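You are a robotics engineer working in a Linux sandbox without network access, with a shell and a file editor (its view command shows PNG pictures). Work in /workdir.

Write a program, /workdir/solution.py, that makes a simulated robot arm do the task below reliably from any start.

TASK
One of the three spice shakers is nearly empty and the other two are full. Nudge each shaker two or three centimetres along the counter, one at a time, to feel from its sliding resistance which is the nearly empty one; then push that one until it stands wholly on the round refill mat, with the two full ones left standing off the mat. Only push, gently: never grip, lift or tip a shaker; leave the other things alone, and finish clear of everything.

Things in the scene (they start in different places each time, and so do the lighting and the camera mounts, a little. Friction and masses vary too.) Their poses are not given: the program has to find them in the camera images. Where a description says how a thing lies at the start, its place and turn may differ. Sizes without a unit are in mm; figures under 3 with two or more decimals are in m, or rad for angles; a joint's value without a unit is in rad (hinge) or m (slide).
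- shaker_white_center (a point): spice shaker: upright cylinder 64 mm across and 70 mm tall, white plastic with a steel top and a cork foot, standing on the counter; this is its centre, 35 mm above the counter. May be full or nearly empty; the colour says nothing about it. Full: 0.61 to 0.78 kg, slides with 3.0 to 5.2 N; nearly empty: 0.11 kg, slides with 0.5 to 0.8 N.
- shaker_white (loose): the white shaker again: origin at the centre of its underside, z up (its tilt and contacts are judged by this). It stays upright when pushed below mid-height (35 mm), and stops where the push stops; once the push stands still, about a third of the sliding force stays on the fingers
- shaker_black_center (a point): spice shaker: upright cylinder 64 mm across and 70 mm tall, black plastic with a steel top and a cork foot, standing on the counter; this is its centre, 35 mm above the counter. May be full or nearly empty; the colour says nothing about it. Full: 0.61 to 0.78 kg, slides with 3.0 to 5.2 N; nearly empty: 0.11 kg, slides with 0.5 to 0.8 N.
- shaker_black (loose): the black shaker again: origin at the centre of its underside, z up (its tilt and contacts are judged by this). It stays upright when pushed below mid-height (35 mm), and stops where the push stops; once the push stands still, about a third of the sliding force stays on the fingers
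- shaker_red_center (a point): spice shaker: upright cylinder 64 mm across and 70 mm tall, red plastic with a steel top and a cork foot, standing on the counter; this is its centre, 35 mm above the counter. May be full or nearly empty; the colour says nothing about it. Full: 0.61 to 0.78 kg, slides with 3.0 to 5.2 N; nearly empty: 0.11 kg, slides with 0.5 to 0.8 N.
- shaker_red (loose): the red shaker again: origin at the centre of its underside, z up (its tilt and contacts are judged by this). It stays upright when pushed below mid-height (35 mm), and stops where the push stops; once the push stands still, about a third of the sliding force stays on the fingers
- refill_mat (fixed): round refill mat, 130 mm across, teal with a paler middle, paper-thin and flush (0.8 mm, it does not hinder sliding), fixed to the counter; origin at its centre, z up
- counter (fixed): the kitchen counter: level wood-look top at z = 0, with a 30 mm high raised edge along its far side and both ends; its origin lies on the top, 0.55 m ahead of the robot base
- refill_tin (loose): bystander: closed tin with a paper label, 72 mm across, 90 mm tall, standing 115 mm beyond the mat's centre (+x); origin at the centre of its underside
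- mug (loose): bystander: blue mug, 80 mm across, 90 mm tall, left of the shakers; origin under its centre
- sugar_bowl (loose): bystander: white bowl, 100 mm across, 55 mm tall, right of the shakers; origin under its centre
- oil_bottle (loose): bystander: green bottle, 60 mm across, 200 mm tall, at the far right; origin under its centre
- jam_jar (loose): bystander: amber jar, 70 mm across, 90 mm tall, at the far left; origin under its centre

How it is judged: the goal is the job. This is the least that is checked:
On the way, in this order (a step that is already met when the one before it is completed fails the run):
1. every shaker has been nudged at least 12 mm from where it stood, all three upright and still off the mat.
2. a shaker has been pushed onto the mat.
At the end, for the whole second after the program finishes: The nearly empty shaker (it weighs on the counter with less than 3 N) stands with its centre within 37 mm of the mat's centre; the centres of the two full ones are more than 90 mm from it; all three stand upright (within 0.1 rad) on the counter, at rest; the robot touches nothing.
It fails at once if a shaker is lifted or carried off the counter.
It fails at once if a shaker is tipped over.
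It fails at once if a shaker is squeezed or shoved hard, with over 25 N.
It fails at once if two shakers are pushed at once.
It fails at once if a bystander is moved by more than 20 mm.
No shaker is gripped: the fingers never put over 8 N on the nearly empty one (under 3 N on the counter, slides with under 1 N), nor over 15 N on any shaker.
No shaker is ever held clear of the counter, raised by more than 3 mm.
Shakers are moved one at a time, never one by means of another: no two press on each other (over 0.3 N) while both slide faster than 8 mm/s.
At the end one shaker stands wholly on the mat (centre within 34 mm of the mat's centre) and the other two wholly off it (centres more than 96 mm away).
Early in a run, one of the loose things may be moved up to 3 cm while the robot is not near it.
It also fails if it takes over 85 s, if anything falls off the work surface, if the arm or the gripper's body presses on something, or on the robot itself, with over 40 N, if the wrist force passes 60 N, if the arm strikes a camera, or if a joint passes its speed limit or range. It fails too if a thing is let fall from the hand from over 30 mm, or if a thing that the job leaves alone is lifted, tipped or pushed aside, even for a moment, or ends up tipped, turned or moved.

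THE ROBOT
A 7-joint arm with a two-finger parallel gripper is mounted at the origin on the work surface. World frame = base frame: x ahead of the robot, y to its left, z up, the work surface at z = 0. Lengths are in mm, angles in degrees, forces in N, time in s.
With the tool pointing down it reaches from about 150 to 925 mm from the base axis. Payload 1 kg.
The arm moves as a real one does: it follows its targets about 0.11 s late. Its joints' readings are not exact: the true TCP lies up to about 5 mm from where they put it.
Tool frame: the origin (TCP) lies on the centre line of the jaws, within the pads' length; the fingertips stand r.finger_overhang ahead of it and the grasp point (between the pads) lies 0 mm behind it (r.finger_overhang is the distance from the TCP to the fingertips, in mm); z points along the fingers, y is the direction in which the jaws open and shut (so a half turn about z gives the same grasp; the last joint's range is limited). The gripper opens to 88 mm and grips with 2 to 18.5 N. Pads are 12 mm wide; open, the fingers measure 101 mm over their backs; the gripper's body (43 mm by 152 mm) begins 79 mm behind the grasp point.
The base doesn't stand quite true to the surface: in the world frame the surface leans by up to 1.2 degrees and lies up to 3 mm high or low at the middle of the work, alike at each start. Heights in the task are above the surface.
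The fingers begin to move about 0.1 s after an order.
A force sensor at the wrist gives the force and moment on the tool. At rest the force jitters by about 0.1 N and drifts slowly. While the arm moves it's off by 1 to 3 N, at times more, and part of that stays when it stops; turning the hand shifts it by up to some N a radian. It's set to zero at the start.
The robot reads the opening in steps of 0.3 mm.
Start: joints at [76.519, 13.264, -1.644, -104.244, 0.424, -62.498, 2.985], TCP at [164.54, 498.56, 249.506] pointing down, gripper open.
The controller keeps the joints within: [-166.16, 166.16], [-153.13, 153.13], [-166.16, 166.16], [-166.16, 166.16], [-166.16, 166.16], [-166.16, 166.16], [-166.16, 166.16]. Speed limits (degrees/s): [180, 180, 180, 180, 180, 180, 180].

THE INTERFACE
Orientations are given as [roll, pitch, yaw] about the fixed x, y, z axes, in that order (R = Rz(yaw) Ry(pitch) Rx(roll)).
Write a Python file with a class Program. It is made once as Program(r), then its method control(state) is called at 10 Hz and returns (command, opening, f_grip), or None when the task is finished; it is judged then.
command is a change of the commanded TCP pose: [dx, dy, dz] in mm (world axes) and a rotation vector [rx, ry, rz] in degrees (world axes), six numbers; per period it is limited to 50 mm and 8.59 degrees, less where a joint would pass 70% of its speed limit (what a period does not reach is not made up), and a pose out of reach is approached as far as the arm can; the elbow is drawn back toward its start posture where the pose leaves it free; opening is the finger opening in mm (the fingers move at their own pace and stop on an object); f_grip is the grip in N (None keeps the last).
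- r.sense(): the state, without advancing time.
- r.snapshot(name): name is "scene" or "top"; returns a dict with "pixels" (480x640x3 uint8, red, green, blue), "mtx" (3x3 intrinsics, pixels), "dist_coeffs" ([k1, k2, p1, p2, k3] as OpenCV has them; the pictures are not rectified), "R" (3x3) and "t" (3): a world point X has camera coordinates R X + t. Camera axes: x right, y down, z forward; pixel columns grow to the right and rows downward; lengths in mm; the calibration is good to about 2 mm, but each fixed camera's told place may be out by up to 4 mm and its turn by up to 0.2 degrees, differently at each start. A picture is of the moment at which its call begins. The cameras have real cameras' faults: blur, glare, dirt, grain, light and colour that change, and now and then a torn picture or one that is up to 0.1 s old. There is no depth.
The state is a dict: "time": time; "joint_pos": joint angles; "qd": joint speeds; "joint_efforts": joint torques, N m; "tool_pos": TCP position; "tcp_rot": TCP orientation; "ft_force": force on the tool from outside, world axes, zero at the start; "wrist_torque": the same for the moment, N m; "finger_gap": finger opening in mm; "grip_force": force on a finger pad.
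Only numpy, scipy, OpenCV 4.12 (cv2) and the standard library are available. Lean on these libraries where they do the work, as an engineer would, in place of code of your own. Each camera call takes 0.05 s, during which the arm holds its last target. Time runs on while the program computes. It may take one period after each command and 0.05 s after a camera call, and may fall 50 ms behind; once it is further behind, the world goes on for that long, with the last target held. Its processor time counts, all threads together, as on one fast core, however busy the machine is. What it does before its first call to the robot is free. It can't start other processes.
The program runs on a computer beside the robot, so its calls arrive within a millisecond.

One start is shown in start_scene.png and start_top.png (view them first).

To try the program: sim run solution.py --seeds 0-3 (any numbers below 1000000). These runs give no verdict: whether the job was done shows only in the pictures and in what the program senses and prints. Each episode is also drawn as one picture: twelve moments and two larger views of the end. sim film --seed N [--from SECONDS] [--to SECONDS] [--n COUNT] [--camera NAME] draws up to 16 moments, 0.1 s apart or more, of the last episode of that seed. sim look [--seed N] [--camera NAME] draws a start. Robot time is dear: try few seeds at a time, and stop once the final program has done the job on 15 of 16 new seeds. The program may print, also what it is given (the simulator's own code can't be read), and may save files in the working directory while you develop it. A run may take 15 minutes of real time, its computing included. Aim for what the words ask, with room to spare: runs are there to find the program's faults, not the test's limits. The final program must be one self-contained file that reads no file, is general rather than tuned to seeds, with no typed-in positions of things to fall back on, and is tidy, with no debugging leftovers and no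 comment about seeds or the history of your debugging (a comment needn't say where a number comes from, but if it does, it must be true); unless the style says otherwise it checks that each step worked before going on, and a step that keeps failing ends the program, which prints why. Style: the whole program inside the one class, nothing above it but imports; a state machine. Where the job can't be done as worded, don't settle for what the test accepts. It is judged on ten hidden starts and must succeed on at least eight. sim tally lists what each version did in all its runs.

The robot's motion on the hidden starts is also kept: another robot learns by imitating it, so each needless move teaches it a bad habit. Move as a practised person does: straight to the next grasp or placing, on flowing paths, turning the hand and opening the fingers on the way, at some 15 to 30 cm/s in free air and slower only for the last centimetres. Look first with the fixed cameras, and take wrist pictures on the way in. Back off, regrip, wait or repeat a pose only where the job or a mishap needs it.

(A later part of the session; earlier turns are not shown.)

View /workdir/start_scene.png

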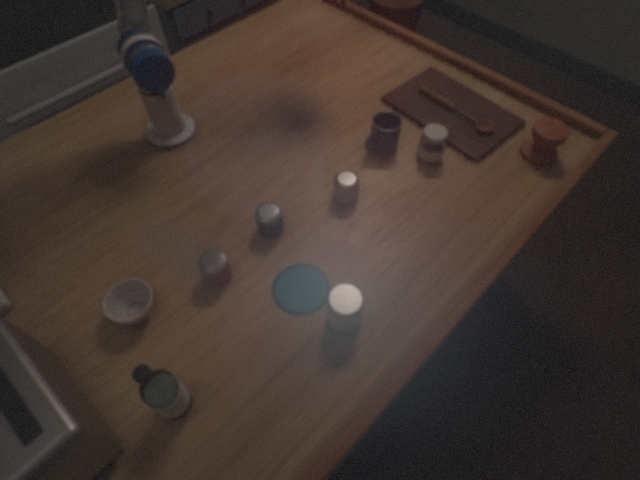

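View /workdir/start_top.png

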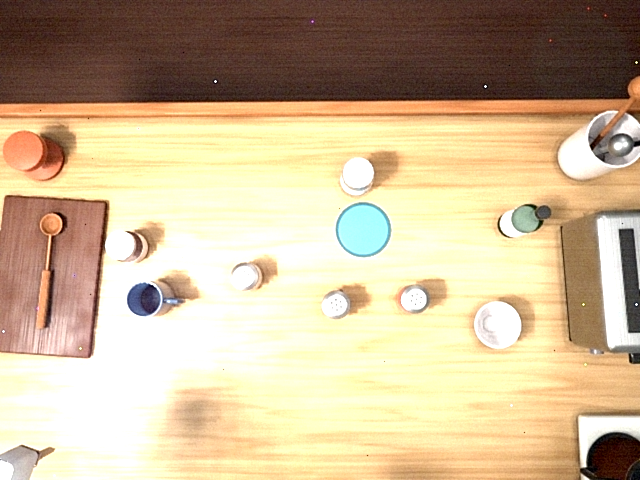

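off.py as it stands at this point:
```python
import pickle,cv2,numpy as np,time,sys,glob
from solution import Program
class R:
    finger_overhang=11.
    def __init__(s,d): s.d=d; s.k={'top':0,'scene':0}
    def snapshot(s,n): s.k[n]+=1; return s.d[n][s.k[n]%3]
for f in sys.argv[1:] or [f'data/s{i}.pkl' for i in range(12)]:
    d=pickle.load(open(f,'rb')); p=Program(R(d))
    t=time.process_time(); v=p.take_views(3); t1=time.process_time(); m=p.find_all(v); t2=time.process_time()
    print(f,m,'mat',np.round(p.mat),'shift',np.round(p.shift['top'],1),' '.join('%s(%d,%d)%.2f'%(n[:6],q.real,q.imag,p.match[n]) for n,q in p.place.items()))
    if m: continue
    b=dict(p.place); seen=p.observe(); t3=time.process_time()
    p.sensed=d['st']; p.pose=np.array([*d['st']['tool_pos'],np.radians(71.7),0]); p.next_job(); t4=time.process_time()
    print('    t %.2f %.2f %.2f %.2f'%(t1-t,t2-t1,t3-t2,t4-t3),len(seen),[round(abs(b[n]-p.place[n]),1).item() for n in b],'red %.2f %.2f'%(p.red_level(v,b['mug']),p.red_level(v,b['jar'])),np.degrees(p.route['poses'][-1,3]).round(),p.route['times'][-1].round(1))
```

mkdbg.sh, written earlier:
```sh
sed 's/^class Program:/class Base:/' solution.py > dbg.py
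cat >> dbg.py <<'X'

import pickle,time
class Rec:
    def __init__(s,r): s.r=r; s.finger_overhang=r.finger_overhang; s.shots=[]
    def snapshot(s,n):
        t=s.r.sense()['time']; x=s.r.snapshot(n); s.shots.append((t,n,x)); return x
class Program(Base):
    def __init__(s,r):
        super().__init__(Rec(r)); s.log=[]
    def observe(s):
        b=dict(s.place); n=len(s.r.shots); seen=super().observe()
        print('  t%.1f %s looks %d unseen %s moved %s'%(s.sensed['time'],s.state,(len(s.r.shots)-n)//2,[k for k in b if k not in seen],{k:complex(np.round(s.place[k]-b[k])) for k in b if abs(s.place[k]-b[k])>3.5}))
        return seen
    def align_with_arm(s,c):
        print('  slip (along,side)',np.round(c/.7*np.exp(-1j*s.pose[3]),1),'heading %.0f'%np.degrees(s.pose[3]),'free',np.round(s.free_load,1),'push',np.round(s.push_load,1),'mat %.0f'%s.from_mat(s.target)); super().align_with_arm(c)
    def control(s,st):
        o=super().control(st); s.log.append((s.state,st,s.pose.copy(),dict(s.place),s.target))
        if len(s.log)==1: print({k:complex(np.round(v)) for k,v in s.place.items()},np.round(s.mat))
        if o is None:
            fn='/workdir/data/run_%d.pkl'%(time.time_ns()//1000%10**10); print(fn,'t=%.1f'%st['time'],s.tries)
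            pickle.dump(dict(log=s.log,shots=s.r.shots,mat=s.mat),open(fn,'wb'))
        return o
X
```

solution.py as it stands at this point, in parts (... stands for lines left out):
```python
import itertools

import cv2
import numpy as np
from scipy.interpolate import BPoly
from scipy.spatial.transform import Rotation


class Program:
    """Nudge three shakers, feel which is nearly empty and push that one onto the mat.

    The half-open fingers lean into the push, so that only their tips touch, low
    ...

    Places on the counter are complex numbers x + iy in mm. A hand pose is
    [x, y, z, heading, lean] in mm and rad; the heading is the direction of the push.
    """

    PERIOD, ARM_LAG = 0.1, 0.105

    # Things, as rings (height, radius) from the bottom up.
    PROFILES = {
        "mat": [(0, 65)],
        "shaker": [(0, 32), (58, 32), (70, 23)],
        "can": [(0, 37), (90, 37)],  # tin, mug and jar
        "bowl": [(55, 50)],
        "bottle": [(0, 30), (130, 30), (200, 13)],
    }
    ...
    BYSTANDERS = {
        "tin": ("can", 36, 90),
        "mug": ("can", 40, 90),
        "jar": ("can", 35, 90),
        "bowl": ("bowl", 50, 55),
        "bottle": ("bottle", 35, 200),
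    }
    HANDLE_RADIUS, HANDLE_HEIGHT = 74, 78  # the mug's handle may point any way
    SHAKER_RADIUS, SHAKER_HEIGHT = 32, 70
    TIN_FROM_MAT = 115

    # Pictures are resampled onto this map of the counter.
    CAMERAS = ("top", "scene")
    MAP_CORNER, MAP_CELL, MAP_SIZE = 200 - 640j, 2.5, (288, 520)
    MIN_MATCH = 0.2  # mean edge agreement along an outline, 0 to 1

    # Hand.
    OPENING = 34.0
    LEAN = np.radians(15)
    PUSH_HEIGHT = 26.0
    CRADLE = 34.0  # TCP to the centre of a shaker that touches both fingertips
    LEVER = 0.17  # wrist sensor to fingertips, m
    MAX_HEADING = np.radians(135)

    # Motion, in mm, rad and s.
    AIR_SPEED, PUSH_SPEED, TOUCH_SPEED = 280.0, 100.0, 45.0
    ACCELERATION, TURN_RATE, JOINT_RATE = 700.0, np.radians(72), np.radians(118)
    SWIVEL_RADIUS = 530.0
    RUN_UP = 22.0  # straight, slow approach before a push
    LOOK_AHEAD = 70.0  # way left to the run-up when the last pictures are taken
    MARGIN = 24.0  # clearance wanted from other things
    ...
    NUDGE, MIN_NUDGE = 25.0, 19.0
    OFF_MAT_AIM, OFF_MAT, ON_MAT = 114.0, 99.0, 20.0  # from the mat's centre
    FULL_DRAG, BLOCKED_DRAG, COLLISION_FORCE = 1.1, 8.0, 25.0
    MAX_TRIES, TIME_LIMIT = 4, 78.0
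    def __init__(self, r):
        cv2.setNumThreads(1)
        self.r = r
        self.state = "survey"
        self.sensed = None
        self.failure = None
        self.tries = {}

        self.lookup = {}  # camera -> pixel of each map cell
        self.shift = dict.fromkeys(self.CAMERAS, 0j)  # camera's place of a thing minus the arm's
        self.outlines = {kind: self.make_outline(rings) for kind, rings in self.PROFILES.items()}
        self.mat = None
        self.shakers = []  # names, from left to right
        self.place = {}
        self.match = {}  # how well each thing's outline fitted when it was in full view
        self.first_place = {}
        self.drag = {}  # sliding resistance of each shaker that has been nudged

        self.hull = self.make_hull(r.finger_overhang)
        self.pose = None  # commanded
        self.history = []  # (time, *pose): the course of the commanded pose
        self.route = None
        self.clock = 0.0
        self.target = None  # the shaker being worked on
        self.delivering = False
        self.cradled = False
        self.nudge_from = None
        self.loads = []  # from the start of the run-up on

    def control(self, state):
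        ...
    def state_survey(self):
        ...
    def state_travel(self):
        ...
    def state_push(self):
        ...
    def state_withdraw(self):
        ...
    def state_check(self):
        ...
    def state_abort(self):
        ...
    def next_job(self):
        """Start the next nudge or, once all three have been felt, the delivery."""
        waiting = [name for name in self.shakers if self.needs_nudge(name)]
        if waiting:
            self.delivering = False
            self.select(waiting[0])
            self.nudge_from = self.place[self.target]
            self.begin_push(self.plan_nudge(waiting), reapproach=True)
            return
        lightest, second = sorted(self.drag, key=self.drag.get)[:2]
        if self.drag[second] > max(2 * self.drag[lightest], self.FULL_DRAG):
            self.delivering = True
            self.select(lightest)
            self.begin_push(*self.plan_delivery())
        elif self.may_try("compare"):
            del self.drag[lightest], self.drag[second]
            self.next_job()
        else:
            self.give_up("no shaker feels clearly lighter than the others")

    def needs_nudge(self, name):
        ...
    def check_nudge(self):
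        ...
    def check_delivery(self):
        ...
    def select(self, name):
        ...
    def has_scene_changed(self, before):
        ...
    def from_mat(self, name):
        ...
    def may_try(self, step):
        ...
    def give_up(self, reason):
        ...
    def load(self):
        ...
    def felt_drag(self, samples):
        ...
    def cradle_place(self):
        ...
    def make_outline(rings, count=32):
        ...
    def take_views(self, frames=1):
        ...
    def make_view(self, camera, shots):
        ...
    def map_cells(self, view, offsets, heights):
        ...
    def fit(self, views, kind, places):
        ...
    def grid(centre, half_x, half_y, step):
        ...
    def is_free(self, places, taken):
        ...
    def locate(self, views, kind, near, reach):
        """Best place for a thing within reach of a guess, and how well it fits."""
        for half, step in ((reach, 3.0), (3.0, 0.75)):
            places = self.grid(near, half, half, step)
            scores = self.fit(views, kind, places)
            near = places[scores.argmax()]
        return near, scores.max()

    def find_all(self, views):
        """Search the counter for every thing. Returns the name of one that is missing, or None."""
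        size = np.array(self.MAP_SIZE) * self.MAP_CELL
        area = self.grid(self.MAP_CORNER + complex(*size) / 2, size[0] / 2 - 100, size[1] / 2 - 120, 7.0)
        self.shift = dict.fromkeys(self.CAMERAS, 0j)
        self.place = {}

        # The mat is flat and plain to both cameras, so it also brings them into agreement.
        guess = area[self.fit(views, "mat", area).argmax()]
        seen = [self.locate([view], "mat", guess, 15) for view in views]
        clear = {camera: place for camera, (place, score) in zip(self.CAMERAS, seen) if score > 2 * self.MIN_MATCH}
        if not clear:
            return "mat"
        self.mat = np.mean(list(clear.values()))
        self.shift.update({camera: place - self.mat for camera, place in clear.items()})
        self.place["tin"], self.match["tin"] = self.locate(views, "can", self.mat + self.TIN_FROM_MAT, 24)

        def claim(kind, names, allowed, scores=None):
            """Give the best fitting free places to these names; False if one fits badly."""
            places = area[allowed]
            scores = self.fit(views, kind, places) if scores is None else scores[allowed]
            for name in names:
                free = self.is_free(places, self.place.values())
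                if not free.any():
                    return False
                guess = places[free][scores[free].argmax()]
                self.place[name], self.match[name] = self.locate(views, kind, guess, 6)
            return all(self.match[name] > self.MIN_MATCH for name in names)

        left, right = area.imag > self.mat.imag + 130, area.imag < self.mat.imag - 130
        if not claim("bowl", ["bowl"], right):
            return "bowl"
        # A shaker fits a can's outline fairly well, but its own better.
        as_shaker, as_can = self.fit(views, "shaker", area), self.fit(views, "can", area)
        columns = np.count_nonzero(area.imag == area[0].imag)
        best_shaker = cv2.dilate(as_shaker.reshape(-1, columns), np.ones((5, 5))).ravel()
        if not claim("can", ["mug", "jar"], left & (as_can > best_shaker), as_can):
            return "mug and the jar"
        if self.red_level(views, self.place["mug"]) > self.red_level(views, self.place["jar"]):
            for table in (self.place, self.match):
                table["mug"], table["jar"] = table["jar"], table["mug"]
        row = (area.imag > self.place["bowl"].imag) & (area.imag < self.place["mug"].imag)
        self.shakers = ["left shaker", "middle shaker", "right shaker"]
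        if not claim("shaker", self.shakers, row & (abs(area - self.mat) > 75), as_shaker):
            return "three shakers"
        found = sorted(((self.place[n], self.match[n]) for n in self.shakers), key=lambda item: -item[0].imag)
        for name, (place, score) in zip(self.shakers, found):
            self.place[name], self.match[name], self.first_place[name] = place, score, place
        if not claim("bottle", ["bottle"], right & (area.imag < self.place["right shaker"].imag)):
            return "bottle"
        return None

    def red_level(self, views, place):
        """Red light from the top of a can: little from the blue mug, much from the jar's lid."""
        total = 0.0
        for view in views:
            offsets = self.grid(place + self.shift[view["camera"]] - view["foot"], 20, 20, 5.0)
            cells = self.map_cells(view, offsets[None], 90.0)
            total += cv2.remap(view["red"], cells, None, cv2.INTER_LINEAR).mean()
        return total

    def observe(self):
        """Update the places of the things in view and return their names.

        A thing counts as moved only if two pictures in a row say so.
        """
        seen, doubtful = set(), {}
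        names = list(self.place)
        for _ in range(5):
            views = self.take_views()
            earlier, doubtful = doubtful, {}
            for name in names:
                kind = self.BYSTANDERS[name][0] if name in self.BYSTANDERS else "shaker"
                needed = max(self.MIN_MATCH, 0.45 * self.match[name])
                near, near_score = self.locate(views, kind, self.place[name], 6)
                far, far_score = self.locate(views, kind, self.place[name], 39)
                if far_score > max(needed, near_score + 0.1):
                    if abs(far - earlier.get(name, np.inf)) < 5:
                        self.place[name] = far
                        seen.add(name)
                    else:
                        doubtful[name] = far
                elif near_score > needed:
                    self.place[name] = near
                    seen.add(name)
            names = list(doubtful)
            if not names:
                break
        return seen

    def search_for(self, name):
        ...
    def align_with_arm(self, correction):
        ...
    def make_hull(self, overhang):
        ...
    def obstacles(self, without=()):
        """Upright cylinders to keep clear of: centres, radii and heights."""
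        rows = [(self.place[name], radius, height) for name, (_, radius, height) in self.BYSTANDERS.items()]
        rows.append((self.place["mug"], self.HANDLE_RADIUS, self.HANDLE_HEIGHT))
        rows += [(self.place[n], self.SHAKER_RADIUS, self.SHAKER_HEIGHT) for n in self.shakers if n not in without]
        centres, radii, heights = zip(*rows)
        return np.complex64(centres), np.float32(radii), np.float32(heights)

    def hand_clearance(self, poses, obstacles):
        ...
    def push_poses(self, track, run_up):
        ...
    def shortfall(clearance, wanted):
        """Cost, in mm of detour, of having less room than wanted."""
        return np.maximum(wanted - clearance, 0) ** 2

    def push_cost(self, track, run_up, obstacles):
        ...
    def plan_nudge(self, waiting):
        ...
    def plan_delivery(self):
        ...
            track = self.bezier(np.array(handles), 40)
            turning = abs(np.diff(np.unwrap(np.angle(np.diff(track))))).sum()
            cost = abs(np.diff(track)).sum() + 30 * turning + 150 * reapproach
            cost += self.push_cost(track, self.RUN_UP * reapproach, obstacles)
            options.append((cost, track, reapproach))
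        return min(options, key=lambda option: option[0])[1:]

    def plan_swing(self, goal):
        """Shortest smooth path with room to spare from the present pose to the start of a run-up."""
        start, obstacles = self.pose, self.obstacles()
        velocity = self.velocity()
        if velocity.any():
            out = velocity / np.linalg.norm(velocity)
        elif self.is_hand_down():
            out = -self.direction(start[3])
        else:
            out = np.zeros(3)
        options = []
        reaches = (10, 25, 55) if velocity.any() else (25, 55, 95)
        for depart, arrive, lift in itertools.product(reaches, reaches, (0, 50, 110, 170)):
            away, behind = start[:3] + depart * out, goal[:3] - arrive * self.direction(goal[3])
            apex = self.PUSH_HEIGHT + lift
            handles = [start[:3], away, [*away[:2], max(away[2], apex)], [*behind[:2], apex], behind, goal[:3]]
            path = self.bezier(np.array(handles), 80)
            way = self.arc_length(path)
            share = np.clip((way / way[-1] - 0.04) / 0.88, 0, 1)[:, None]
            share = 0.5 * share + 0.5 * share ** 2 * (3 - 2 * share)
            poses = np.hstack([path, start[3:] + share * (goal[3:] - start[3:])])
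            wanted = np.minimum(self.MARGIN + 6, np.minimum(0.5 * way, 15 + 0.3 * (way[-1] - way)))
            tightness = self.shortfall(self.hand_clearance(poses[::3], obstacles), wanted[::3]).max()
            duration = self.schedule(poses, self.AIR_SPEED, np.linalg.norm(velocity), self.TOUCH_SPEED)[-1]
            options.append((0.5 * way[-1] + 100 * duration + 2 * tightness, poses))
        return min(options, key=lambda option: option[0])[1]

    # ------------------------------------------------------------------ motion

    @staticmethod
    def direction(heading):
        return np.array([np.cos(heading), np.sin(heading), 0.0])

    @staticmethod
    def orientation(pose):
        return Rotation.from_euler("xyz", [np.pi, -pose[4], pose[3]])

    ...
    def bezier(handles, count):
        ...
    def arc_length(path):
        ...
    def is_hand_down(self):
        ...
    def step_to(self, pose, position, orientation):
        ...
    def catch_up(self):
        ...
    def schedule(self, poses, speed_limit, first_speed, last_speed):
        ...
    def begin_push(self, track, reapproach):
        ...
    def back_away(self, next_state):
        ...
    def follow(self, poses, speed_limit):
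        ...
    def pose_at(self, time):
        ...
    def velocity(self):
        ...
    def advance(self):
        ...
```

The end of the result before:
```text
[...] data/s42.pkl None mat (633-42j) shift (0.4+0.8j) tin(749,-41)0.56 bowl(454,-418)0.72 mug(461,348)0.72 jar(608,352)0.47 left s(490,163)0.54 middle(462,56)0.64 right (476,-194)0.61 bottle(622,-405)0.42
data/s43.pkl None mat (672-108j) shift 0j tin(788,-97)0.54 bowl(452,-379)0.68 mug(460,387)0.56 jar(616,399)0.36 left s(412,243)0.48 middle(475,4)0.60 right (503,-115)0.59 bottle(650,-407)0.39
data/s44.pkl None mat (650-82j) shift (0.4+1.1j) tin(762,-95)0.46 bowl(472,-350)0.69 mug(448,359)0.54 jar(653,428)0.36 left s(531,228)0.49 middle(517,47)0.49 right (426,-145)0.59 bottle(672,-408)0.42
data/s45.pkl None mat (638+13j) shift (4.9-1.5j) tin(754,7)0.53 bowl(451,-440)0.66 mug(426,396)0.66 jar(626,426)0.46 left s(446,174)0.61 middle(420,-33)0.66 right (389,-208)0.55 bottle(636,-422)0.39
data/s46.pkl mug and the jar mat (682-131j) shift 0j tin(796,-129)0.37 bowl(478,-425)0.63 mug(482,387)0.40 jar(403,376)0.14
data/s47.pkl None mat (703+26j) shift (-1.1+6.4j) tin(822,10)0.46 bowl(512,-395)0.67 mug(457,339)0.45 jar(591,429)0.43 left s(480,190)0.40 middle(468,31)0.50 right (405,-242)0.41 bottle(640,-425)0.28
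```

```bash
cd /workdir; cat > j.py <<'E'
import pickle,cv2,numpy as np,glob
from solution import Program
class R:
    finger_overhang=11.
    def __init__(s,d): s.d=d; s.k={'top':0,'scene':0}
    def snapshot(s,n): s.k[n]+=1; return s.d[n][s.k[n]%3]
rows=[]
for i in (21,25,38,46,47):
    d=pickle.load(open(f'data/s{i}.pkl','rb'))
    rows.append(np.hstack([d['top'][0]['pixels'][90:400],np.clip(d['scene'][0]['pixels'][70:380]*1.8,0,255).astype('u1')])[...,::-1])
cv2.imwrite('pics/j.png',np.vstack(rows))
# profile fit for jar, mug, tin, bottle
data=[]
for f in sorted(glob.glob('data/s*.pkl')):
    d=pickle.load(open(f,'rb')); p=Program(R(d)); v=p.take_views(3)
    if p.find_all(v) is None: data.append((p,v))
data=data[::3]
for name,cands in (('jar',[[(0,r0),(h,r)] for r0 in (35,) for h in (80,85,90,95) for r in (30,32,34,36)]),('mug',[[(0,r0),(h,r)] for r0 in (37,40) for h in (85,90) for r in (36,38,40)]),
    ('tin',[[(0,r0),(h,r)] for r0 in (36,) for h in (85,90) for r in (33,35,37)]),
    ('bottle',[[(0,30),(h,r),(200,r2)] for h in (110,120,130,140,150) for r in (28,30) for r2 in (13,15)]),
    ('left shaker',[[(0,r0),(h,r),(70,r2)] for r0 in (32,) for h in (52,56,60,64) for r in (30,32) for r2 in (21,23,25)])):
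    out=[]
    for c in cands:
        sc=[]
        for p,v in data:
            p.outlines['x']=p.make_outline(c); sc.append(p.locate(v,'x',p.place[name],9)[1])
        out.append((round(float(np.mean(sc)),3),c))
    print(name,sorted(out)[::-1][:4])
E
python3 j.py
```

View /workdir/pics/j.png

```text
jar [(0.547, [(0, 35), (90, 32)]), (0.542, [(0, 35), (85, 32)]), (0.529, [(0, 35), (85, 34)]), (0.527, [(0, 35), (90, 34)])]
mug [(0.625, [(0, 37), (90, 36)]), (0.62, [(0, 37), (85, 36)]), (0.614, [(0, 40), (85, 36)]), (0.612, [(0, 40), (90, 36)])]
tin [(0.575, [(0, 36), (90, 33)]), (0.569, [(0, 36), (85, 33)]), (0.557, [(0, 36), (90, 35)]), (0.552, [(0, 36), (85, 35)])]
bottle [(0.473, [(0, 30), (110, 30), (200, 13)]), (0.459, [(0, 30), (110, 28), (200, 13)]), (0.452, [(0, 30), (110, 30), (200, 15)]), (0.439, [(0, 30), (120, 30), (200, 13)])]
left shaker [(0.524, [(0, 32), (60, 30), (70, 25)]), (0.522, [(0, 32), (56, 30), (70, 25)]), (0.518, [(0, 32), (60, 30), (70, 23)]), (0.518, [(0, 32), (56, 30), (70, 23)])]
```

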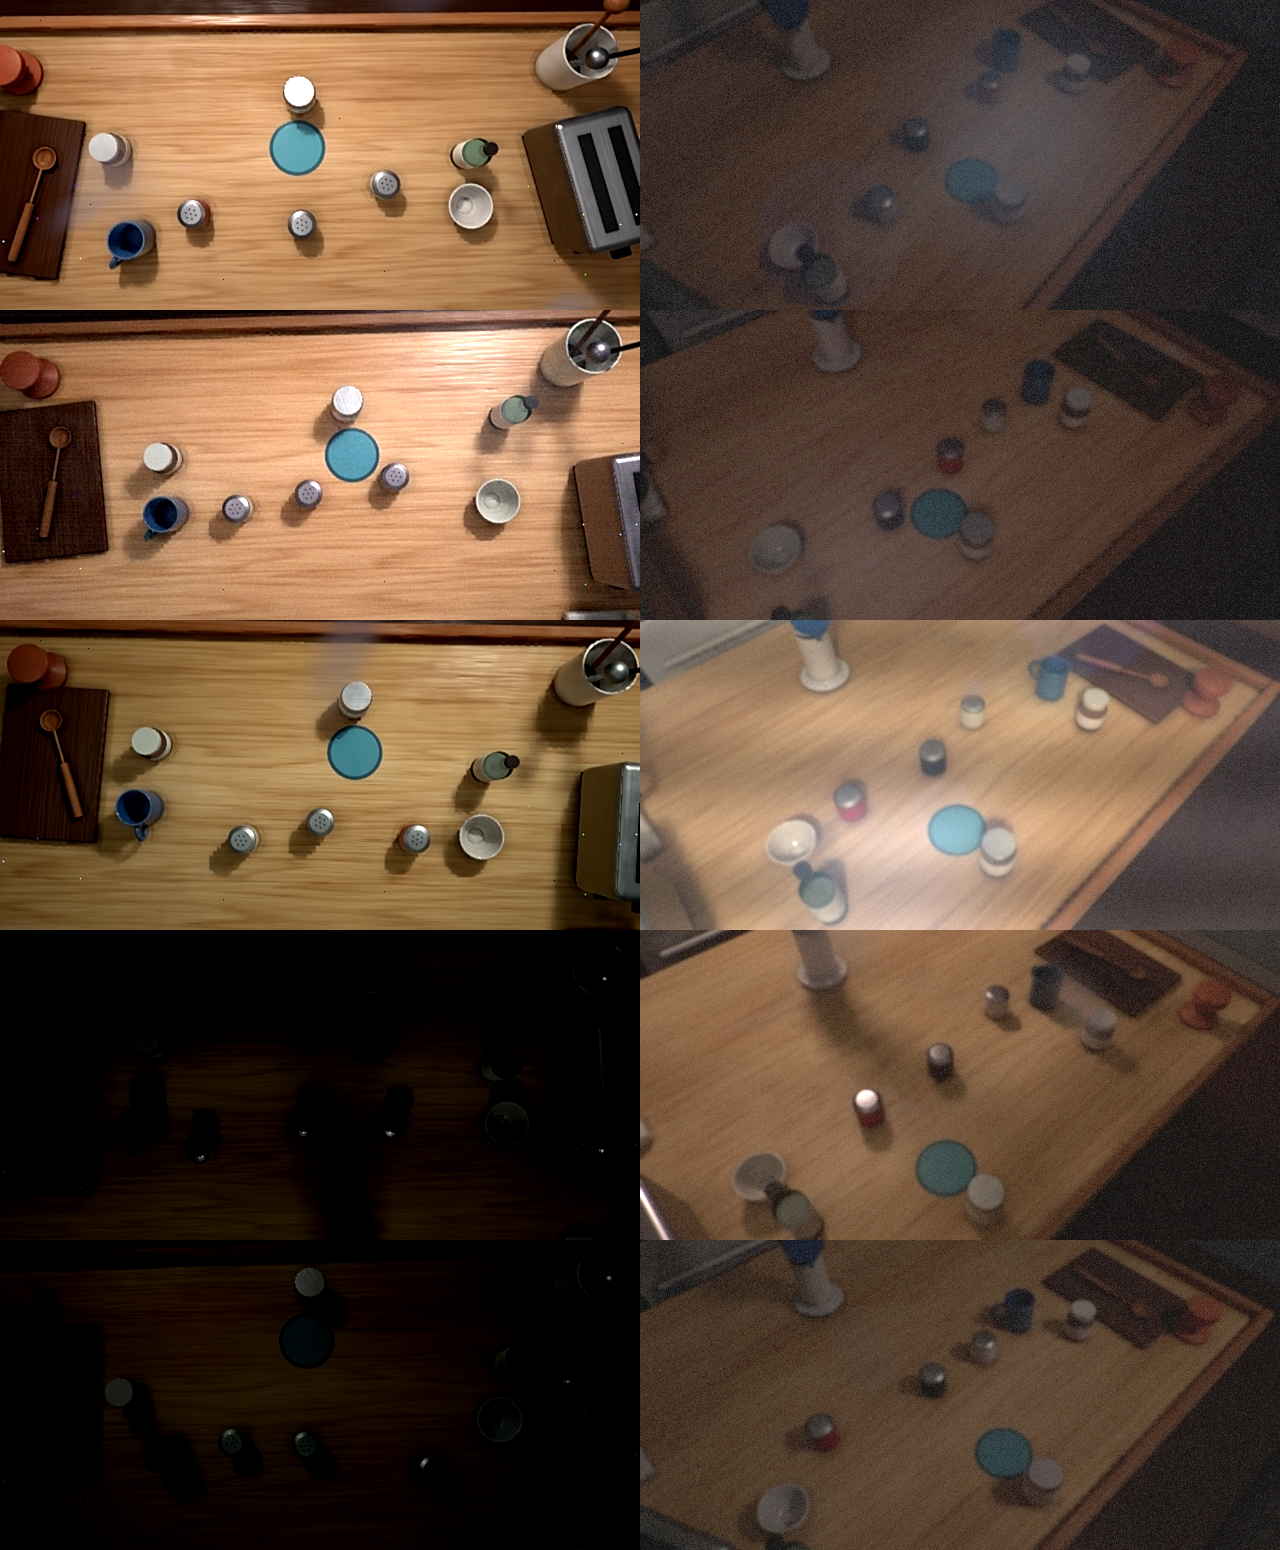

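```bash
cd /workdir; python3 - <<'E'
s=open('solution.py').read()
def rep(a,b):
    global s
    assert s.count(a)==1,a
    s=s.replace(a,b)
a=s.index('    # Things, as rings'); b=s.index('    HANDLE_RADIUS')
s=s[:a]+'''    # How things look: the rings (height, radius) that show as edges, from the bottom up.
    PROFILES = {
        "mat": [(0, 65)],
        "shaker": [(0, 32), (58, 31), (70, 24)],
        "tin": [(0, 36), (90, 33)],
        "mug": [(0, 38), (90, 36)],
        "jar": [(0, 35), (90, 32)],
        "bowl": [(55, 50)],
        "bottle": [(0, 30), (110, 30), (200, 13)],
    }
    SHAKERS = ("left shaker", "middle shaker", "right shaker")
    # Radius and height to keep clear of.
    BYSTANDERS = {"tin": (36, 90), "mug": (40, 90), "jar": (35, 90), "bowl": (50, 55), "bottle": (33, 200)}
'''+s[b:]
rep("MIN_MATCH = 0.2 ","MIN_MATCH = 0.16 ")
rep("        self.shakers = []  # names, from left to right\n","")
a=s.index('    def find_all(self'); b=s.index('    def red_level(')
s=s[:a]+'''    def kind_of(self, name):
        return "shaker" if name in self.SHAKERS else name

    def find_mat(self, views, area):
        """Find the mat, and use it to bring the two cameras into agreement. True if it is seen."""
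        self.shift = dict.fromkeys(self.CAMERAS, 0j)
        guess = area[self.fit(views, "mat", area).argmax()]
        fits = {view["camera"]: self.locate([view], "mat", guess, 15) for view in views}
        clear = {camera: place for camera, (place, score) in fits.items() if score > 3 * self.MIN_MATCH}
        if clear:
            self.mat = np.mean(list(clear.values()))
            self.shift.update({camera: place - self.mat for camera, place in clear.items()})
        return bool(clear)

    def find_all(self, views):
        """Search the counter for every thing. Returns the name of one that is missing, or None."""
        size = np.array(self.MAP_SIZE) * self.MAP_CELL
        area = self.grid(self.MAP_CORNER + complex(*size) / 2, size[0] / 2 - 100, size[1] / 2 - 120, 7.0)
        if not self.find_mat(views, area):
            return "mat"
        found = {"tin": self.locate(views, "tin", self.mat + self.TIN_FROM_MAT, 24)}
        area = area[(abs(area - self.mat) > 75) & self.is_free(area, [found["tin"][0]])]
        left, right = area.imag > self.mat.imag + 130, area.imag < self.mat.imag - 130
        scores = {"shaker": self.fit(views, "shaker", area)}
        for kind, side in (("mug", left), ("jar", left), ("bowl", right), ("bottle", right)):
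            scores[kind] = np.full(len(area), -1.0)
            scores[kind][side] = self.fit(views, kind, area[side])

        # The things look much alike, so the most telling spots are shared out among them all at once.
        interest, spots = np.max(list(scores.values()), axis=0), []
        for _ in range(14):
            spots.append(area[interest.argmax()])
            interest[~self.is_free(area, spots[-1:])] = -1
        around = abs(area - np.array(spots)[:, None]) < 25
        names = [*self.SHAKERS, "mug", "jar", "bowl", "bottle"]
        local = np.array([np.where(around, scores[self.kind_of(name)], -1) for name in names])
        for row, spot in zip(*linear_sum_assignment(local.max(axis=2), maximize=True)):
            found[names[row]] = self.locate(views, self.kind_of(names[row]), area[local[row, spot].argmax()], 6)

        # From left to right stand the mug and the jar, then the shakers.
        row = sorted((found[name][0] for name in names[:5]), key=lambda place: -place.imag)
        row[:2] = sorted(row[:2], key=lambda place: self.red_level(views, place))
        for name, place in zip(["mug", "jar", *self.SHAKERS], row):
            found[name] = self.locate(views, self.kind_of(name), place, 12)
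        for name, (place, score) in found.items():
            if score < self.MIN_MATCH:
                return name
            self.place[name], self.first_place[name], self.match[name] = place, place, score
        return None

'''+s[b:]
rep('''"""Red light from the top of a can: little from the blue mug, much from the jar's lid."""''','''"""Red light from the top of a thing: little from the blue mug, much from the jar's lid."""''')
rep('''kind = self.BYSTANDERS[name][0] if name in self.BYSTANDERS else "shaker"''','kind = self.kind_of(name)')
rep("for name, (_, radius, height) in","for name, (radius, height) in")
rep("from scipy.spatial","from scipy.optimize import linear_sum_assignment\nfrom scipy.spatial")
s=s.replace("self.shakers","self.SHAKERS")
rep("PUSH_HEIGHT = 26.0","PUSH_HEIGHT = 30.0")
rep("        return np.maximum(wanted - clearance, 0) ** 2\n","        lack = np.maximum(wanted - clearance, 0)\n        return lack ** 2 * (0.5 + lack / 10)\n")
rep("itertools.product(reaches, reaches, (0, 50, 110, 170))","itertools.product(reaches, reaches, (0, 50, 110, 170))")
open('solution.py','w').write(s)
E
python3 off.py $(for i in $(seq 0 11) $(seq 20 47); do echo data/s$i.pkl; done) >off.log; grep -v '^  ' off.log; grep '^  ' off.log | head -3
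sed -i 's/s.shakers=\[k for k in s.T if .shaker. in k\]; //; s/s\.shakers/s.SHAKERS/g; s/p\.shakers/p.SHAKERS/g; s/pos\[2\]<27/pos[2]<31/; s/or r\[.a.\]>1900//; s/range(400))/range(400)); import os; os.system("")/' mock.py;  OMP_NUM_THREADS=1 OPENBLAS_NUM_THREADS=1 python3 mock.py 2>&1 | grep -v -i pool
```

```text
data/s0.pkl None mat (644-59j) shift (3.8+0.8j) tin(758,-44)0.62 left s(510,224)0.54 middle(545,-29)0.56 right (475,-139)0.58 mug(487,400)0.65 jar(654,408)0.52 bowl(422,-369)0.77 bottle(687,-458)0.55
data/s1.pkl None mat (656+65j) shift (-2.2+4.9j) tin(771,60)0.64 left s(448,219)0.54 middle(449,65)0.68 right (456,-157)0.69 mug(487,378)0.66 jar(675,437)0.64 bowl(455,-438)0.75 bottle(610,-374)0.58
data/s2.pkl None mat (648-41j) shift (3-0.4j) tin(764,-38)0.57 left s(414,255)0.58 middle(462,63)0.52 right (531,-128)0.55 mug(513,358)0.63 jar(618,371)0.61 bowl(460,-344)0.68 bottle(621,-428)0.48
data/s3.pkl None mat (598-25j) shift (0.4+0j) tin(714,-26)0.52 left s(481,122)0.53 middle(428,-42)0.64 right (489,-157)0.60 mug(455,371)0.66 jar(632,372)0.58 bowl(502,-394)0.68 bottle(640,-405)0.47
data/s4.pkl None mat (694+23j) shift (2.6+1.9j) tin(808,18)0.59 left s(485,152)0.63 middle(457,-33)0.62 right (479,-224)0.72 mug(478,355)0.68 jar(630,393)0.59 bowl(458,-428)0.74 bottle(622,-422)0.51
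data/s5.pkl None mat (643+97j) shift (0.4+1.9j) tin(758,103)0.70 left s(451,281)0.59 middle(510,87)0.69 right (554,-138)0.67 mug(457,407)0.65 jar(639,383)0.61 bowl(421,-375)0.74 bottle(657,-456)0.51
data/s6.pkl None mat (693-25j) shift (-0.8-0.4j) tin(807,-24)0.59 left s(485,141)0.62 middle(444,-7)0.56 right (436,-253)0.64 mug(490,338)0.69 jar(631,390)0.57 bowl(446,-377)0.64 bottle(588,-443)0.45
data/s7.pkl None mat (671+75j) shift (1.5-1.9j) tin(787,79)0.49 left s(489,155)0.48 middle(472,-48)0.60 right (517,-225)0.57 mug(490,338)0.62 jar(598,379)0.53 bowl(482,-370)0.71 bottle(649,-380)0.49
data/s8.pkl None mat (623+89j) shift (-1.9+1.1j) tin(737,82)0.67 left s(456,214)0.40 middle(435,-67)0.59 right (397,-237)0.61 mug(524,394)0.37 jar(633,373)0.62 bowl(463,-376)0.79 bottle(671,-395)0.45
data/s9.pkl None mat (675-53j) shift (4.1-0.4j) tin(788,-43)0.59 left s(463,208)0.47 middle(456,24)0.53 right (531,-169)0.44 mug(492,379)0.66 jar(660,408)0.45 bowl(501,-345)0.66 bottle(654,-434)0.47
data/s10.pkl None mat (686-55j) shift (-0.8-0.8j) tin(800,-51)0.62 left s(457,204)0.57 middle(449,-8)0.71 right (413,-206)0.64 mug(430,355)0.65 jar(591,390)0.54 bowl(454,-387)0.74 bottle(629,-406)0.49
data/s11.pkl None mat (613-47j) shift (-0.4+1.9j) tin(728,-42)0.51 left s(555,233)0.52 middle(514,17)0.38 right (491,-167)0.28 mug(494,404)0.68 jar(613,415)0.48 bowl(475,-432)0.44 bottle(594,-454)0.41
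data/s20.pkl None mat (628+17j) shift (-0.8+0.8j) tin(742,19)0.58 left s(445,188)0.59 middle(513,-44)0.59 right (541,-250)0.52 mug(453,387)0.63 jar(654,397)0.58 bowl(444,-394)0.65 bottle(665,-426)0.45
data/s21.pkl None mat (620+29j) shift (2.6+1.9j) tin(735,21)0.49 left s(473,261)0.45 middle(444,21)0.57 right (529,-167)0.48 mug(422,392)0.62 jar(620,443)0.40 bowl(478,-355)0.58 bottle(592,-358)0.49
data/s22.pkl None mat (635-124j) shift (1.9-1.1j) tin(750,-117)0.64 left s(394,223)0.62 middle(442,14)0.58 right (467,-198)0.42 mug(427,388)0.65 jar(661,377)0.59 bowl(449,-374)0.69 bottle(677,-382)0.50
data/s23.pkl None mat (684+50j) shift (1.5+0j) tin(798,38)0.65 left s(447,232)0.66 middle(468,-28)0.67 right (439,-155)0.60 mug(496,398)0.63 jar(605,432)0.61 bowl(461,-371)0.57 bottle(661,-361)0.46
data/s24.pkl None mat (646-63j) shift (-1.1+3.8j) tin(759,-77)0.62 left s(507,179)0.55 middle(518,-66)0.53 right (475,-248)0.63 mug(416,346)0.62 jar(579,404)0.58 bowl(461,-362)0.73 bottle(653,-416)0.56
data/s25.pkl None mat (594-89j) shift (-1.9+3j) tin(708,-79)0.49 left s(474,178)0.48 middle(504,14)0.61 right (538,-181)0.53 mug(466,337)0.68 jar(593,345)0.46 bowl(477,-409)0.59 bottle(673,-442)0.41
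data/s26.pkl None mat (644-27j) shift (-2.2-0.8j) tin(759,-28)0.61 left s(444,215)0.63 middle(486,55)0.71 right (497,-125)0.64 mug(429,351)0.68 jar(629,434)0.63 bowl(427,-381)0.73 bottle(631,-433)0.48
data/s27.pkl None mat (667-20j) shift -1.1j tin(783,-21)0.67 left s(451,254)0.67 middle(498,55)0.67 right (512,-181)0.62 mug(469,364)0.76 jar(579,395)0.63 bowl(529,-436)0.78 bottle(664,-359)0.53
data/s28.pkl None mat (628+118j) shift (-1.5+0.8j) tin(741,134)0.59 left s(483,241)0.57 middle(531,-72)0.52 right (440,-159)0.61 mug(528,383)0.64 jar(626,426)0.61 bowl(477,-372)0.75 bottle(659,-374)0.49
data/s29.pkl None mat (603-41j) shift (-2.2+2.2j) tin(718,-47)0.50 left s(442,202)0.42 middle(491,30)0.52 right (510,-195)0.58 mug(452,348)0.61 jar(629,376)0.52 bowl(472,-416)0.67 bottle(678,-380)0.53
data/s30.pkl None mat (683-32j) shift (-3-0.4j) tin(797,-31)0.68 left s(472,264)0.65 middle(478,46)0.61 right (499,-126)0.66 mug(490,411)0.73 jar(633,429)0.65 bowl(517,-398)0.81 bottle(650,-435)0.50
data/s31.pkl None mat (705-110j) shift (4.9+0.8j) tin(819,-115)0.67 left s(440,216)0.51 middle(455,10)0.60 right (512,-244)0.65 mug(507,403)0.73 jar(632,440)0.65 bowl(454,-438)0.67 bottle(687,-387)0.51
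data/s32.pkl None mat (595-18j) shift (1.1+3.8j) tin(708,-32)0.66 left s(422,247)0.43 middle(426,64)0.56 right (384,-179)0.59 mug(502,392)0.58 jar(655,407)0.61 bowl(485,-360)0.73 bottle(620,-420)0.42
data/s33.pkl None mat (603+22j) shift (0.4+1.9j) tin(719,9)0.63 left s(451,143)0.56 middle(429,-60)0.67 right (405,-280)0.64 mug(484,374)0.68 jar(622,400)0.63 bowl(475,-375)0.74 bottle(669,-442)0.52
data/s34.pkl None mat (587+90j) shift (1.9-0.8j) tin(701,85)0.54 left s(521,232)0.48 middle(544,-60)0.61 right (532,-262)0.56 mug(465,379)0.68 jar(650,415)0.54 bowl(445,-384)0.65 bottle(640,-401)0.42
data/s35.pkl None mat (670-56j) shift 3.4j tin(786,-69)0.64 left s(464,261)0.61 middle(461,27)0.67 right (405,-157)0.61 mug(480,394)0.72 jar(605,387)0.57 bowl(477,-422)0.57 bottle(608,-427)0.45
data/s36.pkl None mat (659-11j) shift (-1.5-1.9j) tin(775,-13)0.58 left s(447,195)0.68 middle(508,36)0.67 right (516,-191)0.59 mug(468,327)0.75 jar(622,379)0.60 bowl(475,-376)0.75 bottle(622,-398)0.56
data/s37.pkl None mat (692+48j) shift (0.4+0.8j) tin(805,52)0.56 left s(496,184)0.52 middle(483,-13)0.48 right (469,-234)0.55 mug(513,340)0.61 jar(682,442)0.44 bowl(482,-369)0.63 bottle(591,-410)0.49
data/s38.pkl None mat (626-75j) shift (2.6+4.5j) tin(742,-72)0.50 left s(419,177)0.50 middle(462,3)0.62 right (429,-209)0.55 mug(489,408)0.67 jar(633,388)0.53 bowl(436,-355)0.58 bottle(590,-373)0.45
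data/s39.pkl None mat (640+23j) shift (-2.2-0.8j) tin(755,26)0.54 left s(547,205)0.51 middle(477,-7)0.63 right (492,-162)0.41 mug(504,358)0.68 jar(648,438)0.57 bowl(442,-443)0.65 bottle(580,-436)0.48
data/s40.pkl None mat (612+94j) shift (-1.1-4.1j) tin(725,111)0.63 left s(461,245)0.59 middle(524,-54)0.61 right (410,-147)0.51 mug(482,373)0.57 jar(601,418)0.59 bowl(485,-415)0.68 bottle(646,-470)0.51
data/s41.pkl None mat (616+58j) shift (-2.6+0j) tin(731,58)0.48 left s(485,229)0.62 middle(508,19)0.52 right (562,-199)0.63 mug(480,393)0.69 jar(652,397)0.59 bowl(472,-339)0.78 bottle(630,-378)0.53
data/s42.pkl None mat (633-42j) shift (0.4+0.8j) tin(748,-42)0.64 left s(491,163)0.54 middle(463,55)0.65 right (477,-194)0.63 mug(461,348)0.72 jar(608,353)0.59 bowl(454,-418)0.72 bottle(623,-405)0.53
data/s43.pkl None mat (672-108j) shift 0j tin(787,-97)0.63 left s(412,243)0.49 middle(475,4)0.61 right (503,-115)0.60 mug(459,387)0.56 jar(615,398)0.52 bowl(452,-379)0.68 bottle(648,-406)0.46
data/s44.pkl None mat (650-82j) shift (0.4+1.1j) tin(764,-96)0.57 left s(532,229)0.50 middle(517,47)0.51 right (426,-144)0.60 mug(447,360)0.54 jar(654,429)0.49 bowl(472,-350)0.69 bottle(671,-407)0.52
data/s45.pkl None mat (638+13j) shift (4.9-1.5j) tin(753,7)0.61 left s(445,175)0.63 middle(419,-33)0.67 right (388,-208)0.57 mug(426,396)0.67 jar(625,426)0.60 bowl(451,-440)0.66 bottle(636,-422)0.51
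data/s46.pkl None mat (682-131j) shift 0j tin(796,-132)0.47 left s(425,262)0.38 middle(479,27)0.37 right (475,-172)0.52 mug(482,388)0.40 jar(668,374)0.33 bowl(478,-425)0.63 bottle(602,-409)0.36
data/s47.pkl None mat (703+26j) shift (-1.1+6.4j) tin(821,11)0.50 left s(479,190)0.43 middle(469,31)0.54 right (407,-241)0.41 mug(456,340)0.45 jar(591,429)0.55 bowl(512,-395)0.67 bottle(638,-427)0.30
    t 0.13 0.18 0.06 0.06 8 [0.0, 0.0, 0.0, 0.0, 0.0, 0.0, 0.0, 0.0] red 8.08 10.78 5.0 3.1
    t 0.10 0.18 0.06 0.05 8 [0.0, 0.8, 0.0, 0.8, 0.0, 0.0, 0.0, 0.0] red 6.40 9.37 -5.0 2.9
    t 0.09 0.15 0.06 0.05 8 [0.0, 0.8, 0.0, 0.0, 0.0, 0.8, 0.0, 0.0] red 7.04 10.10 -5.0 2.8
Traceback (most recent call last):
{'seed': 59, 't': 16.7, 'fail': None, 'tries': {'approach': 1}, 'hand': 2, 'hw': ('push', 'left shaker', 12.5, 5), 'shk': 8, 'off': 226, 'a': 919, 'r': np.float64(7.2), 'h': 128}
{'seed': 65, 't': 15.1, 'fail': None, 'tries': {'approach': 1}, 'hand': 1, 'hw': ('travel', 'left shaker', 2.2, 7), 'shk': 47, 'off': 216, 'a': 2021, 'r': np.float64(7.2), 'h': 75}
{'seed': 132, 't': 16.3, 'fail': None, 'tries': {}, 'hand': 3, 'hw': ('travel', 'left shaker', 11.5, 6), 'shk': 26, 'off': 153, 'a': 912, 'r': np.float64(6.2), 'h': 114}
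{'seed': 157, 't': 13.2, 'fail': None, 'tries': {'approach': 1}, 'hand': 3, 'hw': ('travel', 'left shaker', 1.5, 5), 'shk': 34, 'off': 240, 'a': 906, 'r': np.float64(7.2), 'h': 72}
{'seed': 158, 't': 15.4, 'fail': None, 'tries': {}, 'hand': 3, 'hw': ('travel', 'right shaker', 8.9, 3), 'shk': 32, 'off': 202, 'a': 906, 'r': np.float64(6.2), 'h': 125}
{'seed': 173, 't': 15.2, 'fail': None, 'tries': {'approach': 1}, 'hand': 4, 'hw': ('travel', 'left shaker', 1.7, 6), 'shk': 47, 'off': 134, 'a': 2814, 'r': np.float64(7.2), 'h': 75}
{'seed': 191, 't': 16.6, 'fail': None, 'tries': {'approach': 1}, 'hand': 9, 'hw': ('push', 'left shaker', 12.4, 5), 'shk': 12, 'off': 179, 'a': 1791, 'r': np.float64(7.2), 'h': 113}
{'seed': 203, 't': 21.0, 'fail': None, 'tries': {'approach': 1}, 'hand': 23, 'hw': ('travel', 'left shaker', 4.7, 5), 'shk': 28, 'off': 160, 'a': 2705, 'r': np.float64(7.2), 'h': 115}
{'seed': 221, 't': 13.6, 'fail': None, 'tries': {'approach': 1}, 'hand': 12, 'hw': ('push', 'left shaker', 3.2, 5), 'shk': 6, 'off': 215, 'a': 1819, 'r': np.float64(7.2), 'h': 72}
{'seed': 234, 't': 17.3, 'fail': None, 'tries': {}, 'hand': 5, 'hw': ('travel', 'left shaker', 11.9, 5), 'shk': 30, 'off': 230, 'a': 958, 'r': np.float64(5.3), 'h': 85}
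{'seed': 309, 't': 21.2, 'fail': None, 'tries': {'approach': 1}, 'hand': 8, 'hw': ('travel', 'left shaker', 3.7, 5), 'shk': 22, 'off': 140, 'a': 1814, 'r': np.float64(7.2), 'h': 125}
{'seed': 329, 't': 15.8, 'fail': None, 'tries': {'approach': 1}, 'hand': 9, 'hw': ('travel', 'left shaker', 9.0, 8), 'shk': 47, 'off': 134, 'a': 913, 'r': np.float64(5.7), 'h': 72}
{'seed': 357, 't': 15.8, 'fail': None, 'tries': {'approach': 1}, 'hand': 4, 'hw': ('travel', 'left shaker', 1.7, 5), 'shk': 29, 'off': 186, 'a': 944, 'r': np.float64(7.0), 'h': 72}
t [11.2 12.1 12.8 14.4 16.7 21.2]
hand [ 1.    7.94 12.   18.   27.   33.  ]
shk [ 6. 14. 22. 43. 47. 47.]
off [107.  113.  116.  180.5 249.1 324. ]
a [ 906.   906.   906.   908.  1554.7 2814. ]
r [3.8 5.  5.8 7.1 7.2 7.3]
h [ 72.   72.   72.   72.  115.1 135. ]
```

```bash
cd /workdir; python3 - <<'E'
s=open('solution.py').read()
a=s.index('    def plan_swing(self'); b=s.index('    # ------------------------------------------------------------------ motion')
s=s[:a]+'''    def plan_swing(self, goal):
        """Quickest smooth path with room to spare from the present pose to the start of a run-up."""
        start, obstacles = self.pose, self.obstacles()
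        speed = np.linalg.norm(self.velocity())
        if speed > 0:
            out, reaches, margin = self.velocity() / speed, (10, 25, 55), self.MARGIN + 6
        elif self.is_hand_down():
            out, reaches, margin = -self.direction(start[3]), (25, 55, 95), self.MARGIN + 6
        else:
            out, reaches, margin = np.zeros(3), (25, 55, 95), self.MARGIN + 30
        options = []
        # Round arcs first; squarer ones only if all of those are tight.
        for squareness in (1, 3):
            for depart, arrive, lift in itertools.product(reaches, reaches, (0, 50, 110, 170)):
                away, behind = start[:3] + depart * out, goal[:3] - arrive * self.direction(goal[3])
                apex = self.PUSH_HEIGHT + lift
                corners = np.repeat([[*away[:2], max(away[2], apex)], [*behind[:2], apex]], squareness, axis=0)
                path = self.bezier(np.array([start[:3], away, *corners, behind, goal[:3]]), 80)
                way = self.arc_length(path)
                share = np.clip((way / way[-1] - 0.04) / 0.88, 0, 1)[:, None]
                share = 0.5 * share + 0.5 * share ** 2 * (3 - 2 * share)
                poses = np.hstack([path, start[3:] + share * (goal[3:] - start[3:])])
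                wanted = np.minimum(margin, np.minimum(0.5 * way, 15 + 0.3 * (way[-1] - way)))
                tightness = self.shortfall(self.hand_clearance(poses[::2], obstacles), wanted[::2]).max()
                duration = self.schedule(poses, self.AIR_SPEED, speed, self.TOUCH_SPEED)[-1]
                options.append((0.5 * way[-1] + 100 * duration + 2 * tightness, tightness, poses))
            _, tightness, poses = min(options, key=lambda option: option[0])
            if tightness < 50:
                break
        return poses

'''+s[b:]
open('solution.py','w').write(s)
E
OMP_NUM_THREADS=1 OPENBLAS_NUM_THREADS=1 python3 mock.py 2>&1 | grep -v -i pool; sh mkdbg.sh; sim run dbg.py --seeds 25,46,47,33
```

```text
Traceback (most recent call last):
{'seed': 59, 't': 17.1, 'fail': None, 'tries': {'approach': 1}, 'hand': 2, 'hw': ('push', 'left shaker', 12.9, 5), 'shk': 8, 'off': 226, 'a': 960, 'r': np.float64(7.2), 'h': 128}
{'seed': 158, 't': 15.4, 'fail': None, 'tries': {}, 'hand': 3, 'hw': ('travel', 'right shaker', 8.9, 3), 'shk': 32, 'off': 202, 'a': 906, 'r': np.float64(6.2), 'h': 125}
{'seed': 173, 't': 15.3, 'fail': None, 'tries': {'approach': 1}, 'hand': 7, 'hw': ('travel', 'left shaker', 1.7, 6), 'shk': 47, 'off': 134, 'a': 2779, 'r': np.float64(7.2), 'h': 75}
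{'seed': 191, 't': 17.1, 'fail': None, 'tries': {'approach': 1}, 'hand': 9, 'hw': ('push', 'left shaker', 12.9, 5), 'shk': 12, 'off': 179, 'a': 982, 'r': np.float64(7.2), 'h': 113}
{'seed': 203, 't': 21.4, 'fail': None, 'tries': {'approach': 1}, 'hand': 24, 'hw': ('travel', 'left shaker', 5.1, 5), 'shk': 28, 'off': 160, 'a': 2295, 'r': np.float64(7.2), 'h': 115}
{'seed': 221, 't': 13.6, 'fail': None, 'tries': {'approach': 1}, 'hand': 12, 'hw': ('push', 'left shaker', 3.2, 5), 'shk': 6, 'off': 215, 'a': 1819, 'r': np.float64(7.2), 'h': 72}
{'seed': 309, 't': 21.3, 'fail': None, 'tries': {'approach': 1}, 'hand': 12, 'hw': ('travel', 'left shaker', 3.8, 5), 'shk': 22, 'off': 140, 'a': 2930, 'r': np.float64(7.2), 'h': 125}
t [11.2 12.1 12.8 14.5 16.9 21.4]
hand [ 2. 11. 12. 19. 27. 33.]
shk [ 6. 14. 22. 43. 47. 47.]
off [107.  113.  116.  180.5 249.1 324. ]
a [ 906.   906.   906.   908.  1492.5 2930. ]
r [3.7 4.9 5.7 7.1 7.2 7.3]
h [ 72.   72.   72.   72.  115.1 135. ]
seed 25: ran (15.81 s, 0.21 s of it while the program computed)
  peaks (forces smoothed over 0.04 s; joint_speed as a share of its limit): {'wrist_N': 3.66, 'joint_speed': 0.46}
  printed:
    {'tin': (709-79j), 'left shaker': (474+178j), 'middle shaker': (504+14j), 'right shaker': (538-182j), 'mug': (466+338j), 'jar': (593+345j), 'bowl': (477-410j), 'bottle': (673-442j)} (594-89j)
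      t3.9 check looks 1 unseen [] moved {'left shaker': (-4+2j)}
      slip (along,side) (2.9-1.7j) heading 5 err [-0.7  0.9 -0.1] 0.1 loads 0.0 0.0 -0.0 0.0 0.0 0.1 2.0 1.9 1.9 2.0 1.8 1.7 mat 289
    left shaker: nudged 22 mm against 1.9 N
      slip (along,side) (-3-0.2j) heading -5 err [-0.8  1.6 -0.1] 0.0 loads -0.0 0.0 0.0 0.1 0.1 2.0 2.1 1.9 1.9 2.0 1.8 mat 120
    middle shaker: nudged 27 mm against 1.9 N
      slip (along,side) (-1.3-0.6j) heading -35 err [-0.7  1.7  0. ] 0.1 loads -0.1 0.0 0.0 0.1 0.0 0.3 0.3 0.4 0.4 0.4 0.3 mat 112
    right shaker: nudged 25 mm against 0.4 N
    right shaker: pushed to 1 mm from the mat's centre
    Done: the nearly empty shaker is on the mat.
    /workdir/data/run_9062752128.pkl t=14.4 {}
seed 46: ran (20.32 s, 0.12 s of it while the program computed)
  peaks (forces smoothed over 0.04 s; joint_speed as a share of its limit): {'wrist_N': 3.3, 'joint_speed': 0.65}
  printed:
    {'tin': (796-132j), 'left shaker': (425+262j), 'middle shaker': (479+28j), 'right shaker': (475-172j), 'mug': (483+388j), 'jar': (669+374j), 'bowl': (478-425j), 'bottle': (602-410j)} (682-131j)
      slip (along,side) (-0.7-1.4j) heading -5 err [-0.9  0.2  0.1] 0.2 loads 0.0 -0.0 0.0 0.0 0.1 0.1 0.0 0.4 0.4 0.3 0.3 0.3 mat 456
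    left shaker: nudged 25 mm against 0.3 N
      t4.6 travel looks 1 unseen [] moved {'left shaker': (-4+1j)}
      slip (along,side) (-0.4-2j) heading -35 err [-0.7  1.6  0. ] 0.2 loads -0.1 0.0 0.0 0.1 0.1 0.1 0.0 2.3 2.3 2.3 2.2 2.0 mat 233
    middle shaker: nudged 24 mm against 2.3 N
      t7.6 travel looks 1 unseen [] moved {'middle shaker': (-4+1j)}
      slip (along,side) (-2+1.9j) heading -5 err [-0.3  1.4 -0. ] -0.0 loads -0.1 0.1 0.0 0.1 0.1 0.0 2.1 1.9 1.9 1.9 1.7 1.6 mat 186
    right shaker: nudged 27 mm against 1.8 N
      t18.9 check looks 1 unseen ['middle shaker'] moved {}
    left shaker: pushed to 3 mm from the mat's centre
    Done: the nearly empty shaker is on the mat.
    /workdir/data/run_9067268297.pkl t=18.9 {}
seed 47: ran (17.13 s, 0.23 s of it while the program computed)
  peaks (forces smoothed over 0.04 s; joint_speed as a share of its limit): {'wrist_N': 4.38, 'joint_speed': 0.61}
  printed:
    {'tin': (821+11j), 'left shaker': (480+191j), 'middle shaker': (470+32j), 'right shaker': (407-242j), 'mug': (456+340j), 'jar': (591+429j), 'bowl': (512-396j), 'bottle': (638-428j)} (703+26j)
      t3.8 check looks 1 unseen [] moved {'left shaker': (4+5j)}
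      slip (along,side) (-3.9-4.5j) heading -5 err [-0.5  1.1 -0. ] 0.1 loads 0.0 -0.0 0.1 0.1 2.5 2.5 2.2 2.1 2.1 2.4 2.4 2.1 mat 257
    left shaker: nudged 29 mm against 2.3 N
      t6.4 check looks 1 unseen [] moved {'middle shaker': (6+4j)}
      slip (along,side) (-6.2-2.7j) heading -5 err [-0.4  1.6 -0.1] 0.1 loads 0.0 -0.2 0.0 -0.0 2.0 2.4 2.2 2.2 2.3 2.4 2.3 2.0 mat 203
    middle shaker: nudged 31 mm against 2.3 N
      slip (along,side) (-1.8+0.5j) heading 45 err [-0.1  1.3 -0. ] 0.1 loads 0.0 0.1 -0.0 0.0 -0.1 0.1 0.3 0.4 0.4 0.3 0.2 0.3 mat 373
    right shaker: nudged 28 mm against 0.3 N
      t15.7 check looks 1 unseen [] moved {'right shaker': (-5+4j)}
    right shaker: pushed to 6 mm from the mat's centre
    Done: the nearly empty shaker is on the mat.
    /workdir/data/run_9062959249.pkl t=15.7 {}
seed 33: ran (16.66 s, 0.06 s of it while the program computed)
  peaks (forces smoothed over 0.04 s; joint_speed as a share of its limit): {'wrist_N': 3.77, 'joint_speed': 0.61}
  printed:
    {'tin': (719+10j), 'left shaker': (452+144j), 'middle shaker': (429-60j), 'right shaker': (406-280j), 'mug': (484+374j), 'jar': (623+400j), 'bowl': (475-375j), 'bottle': (670-442j)} (603+22j)
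      t3.8 check looks 1 unseen [] moved {'left shaker': (-1+4j)}
      slip (along,side) (0.4-2.8j) heading -5 err [-0.6  1.  -0.1] 0.1 loads 0.0 -0.0 0.0 -0.0 0.0 0.1 2.1 2.1 1.9 1.8 2.0 1.8 mat 177
    left shaker: nudged 24 mm against 1.9 N
      slip (along,side) (-0.5+0.5j) heading 5 err [-0.6  1.2 -0.1] 0.1 loads -0.0 0.1 0.0 0.1 0.1 1.0 2.3 2.2 2.1 2.2 2.0 mat 169
    middle shaker: nudged 25 mm against 2.2 N
      slip (along,side) (-1.9+0.9j) heading 55 err [-0.4  0.4  0.1] -0.0 loads 0.0 -0.0 0.0 0.0 0.1 0.1 0.4 0.3 0.3 0.4 0.4 0.3 mat 335
    right shaker: nudged 27 mm against 0.3 N
    right shaker: pushed to 3 mm from the mat's centre
    Done: the nearly empty shaker is on the mat.
    /workdir/data/run_9062052821.pkl t=15.3 {}
seed 25 drawn, picture: /workdir/pics/film_66_25.png
seed 33 drawn, picture: /workdir/pics/film_66_33.png
seed 46 drawn, picture: /workdir/pics/film_66_46.png
seed 47 drawn, picture: /workdir/pics/film_66_47.png
4 run
```

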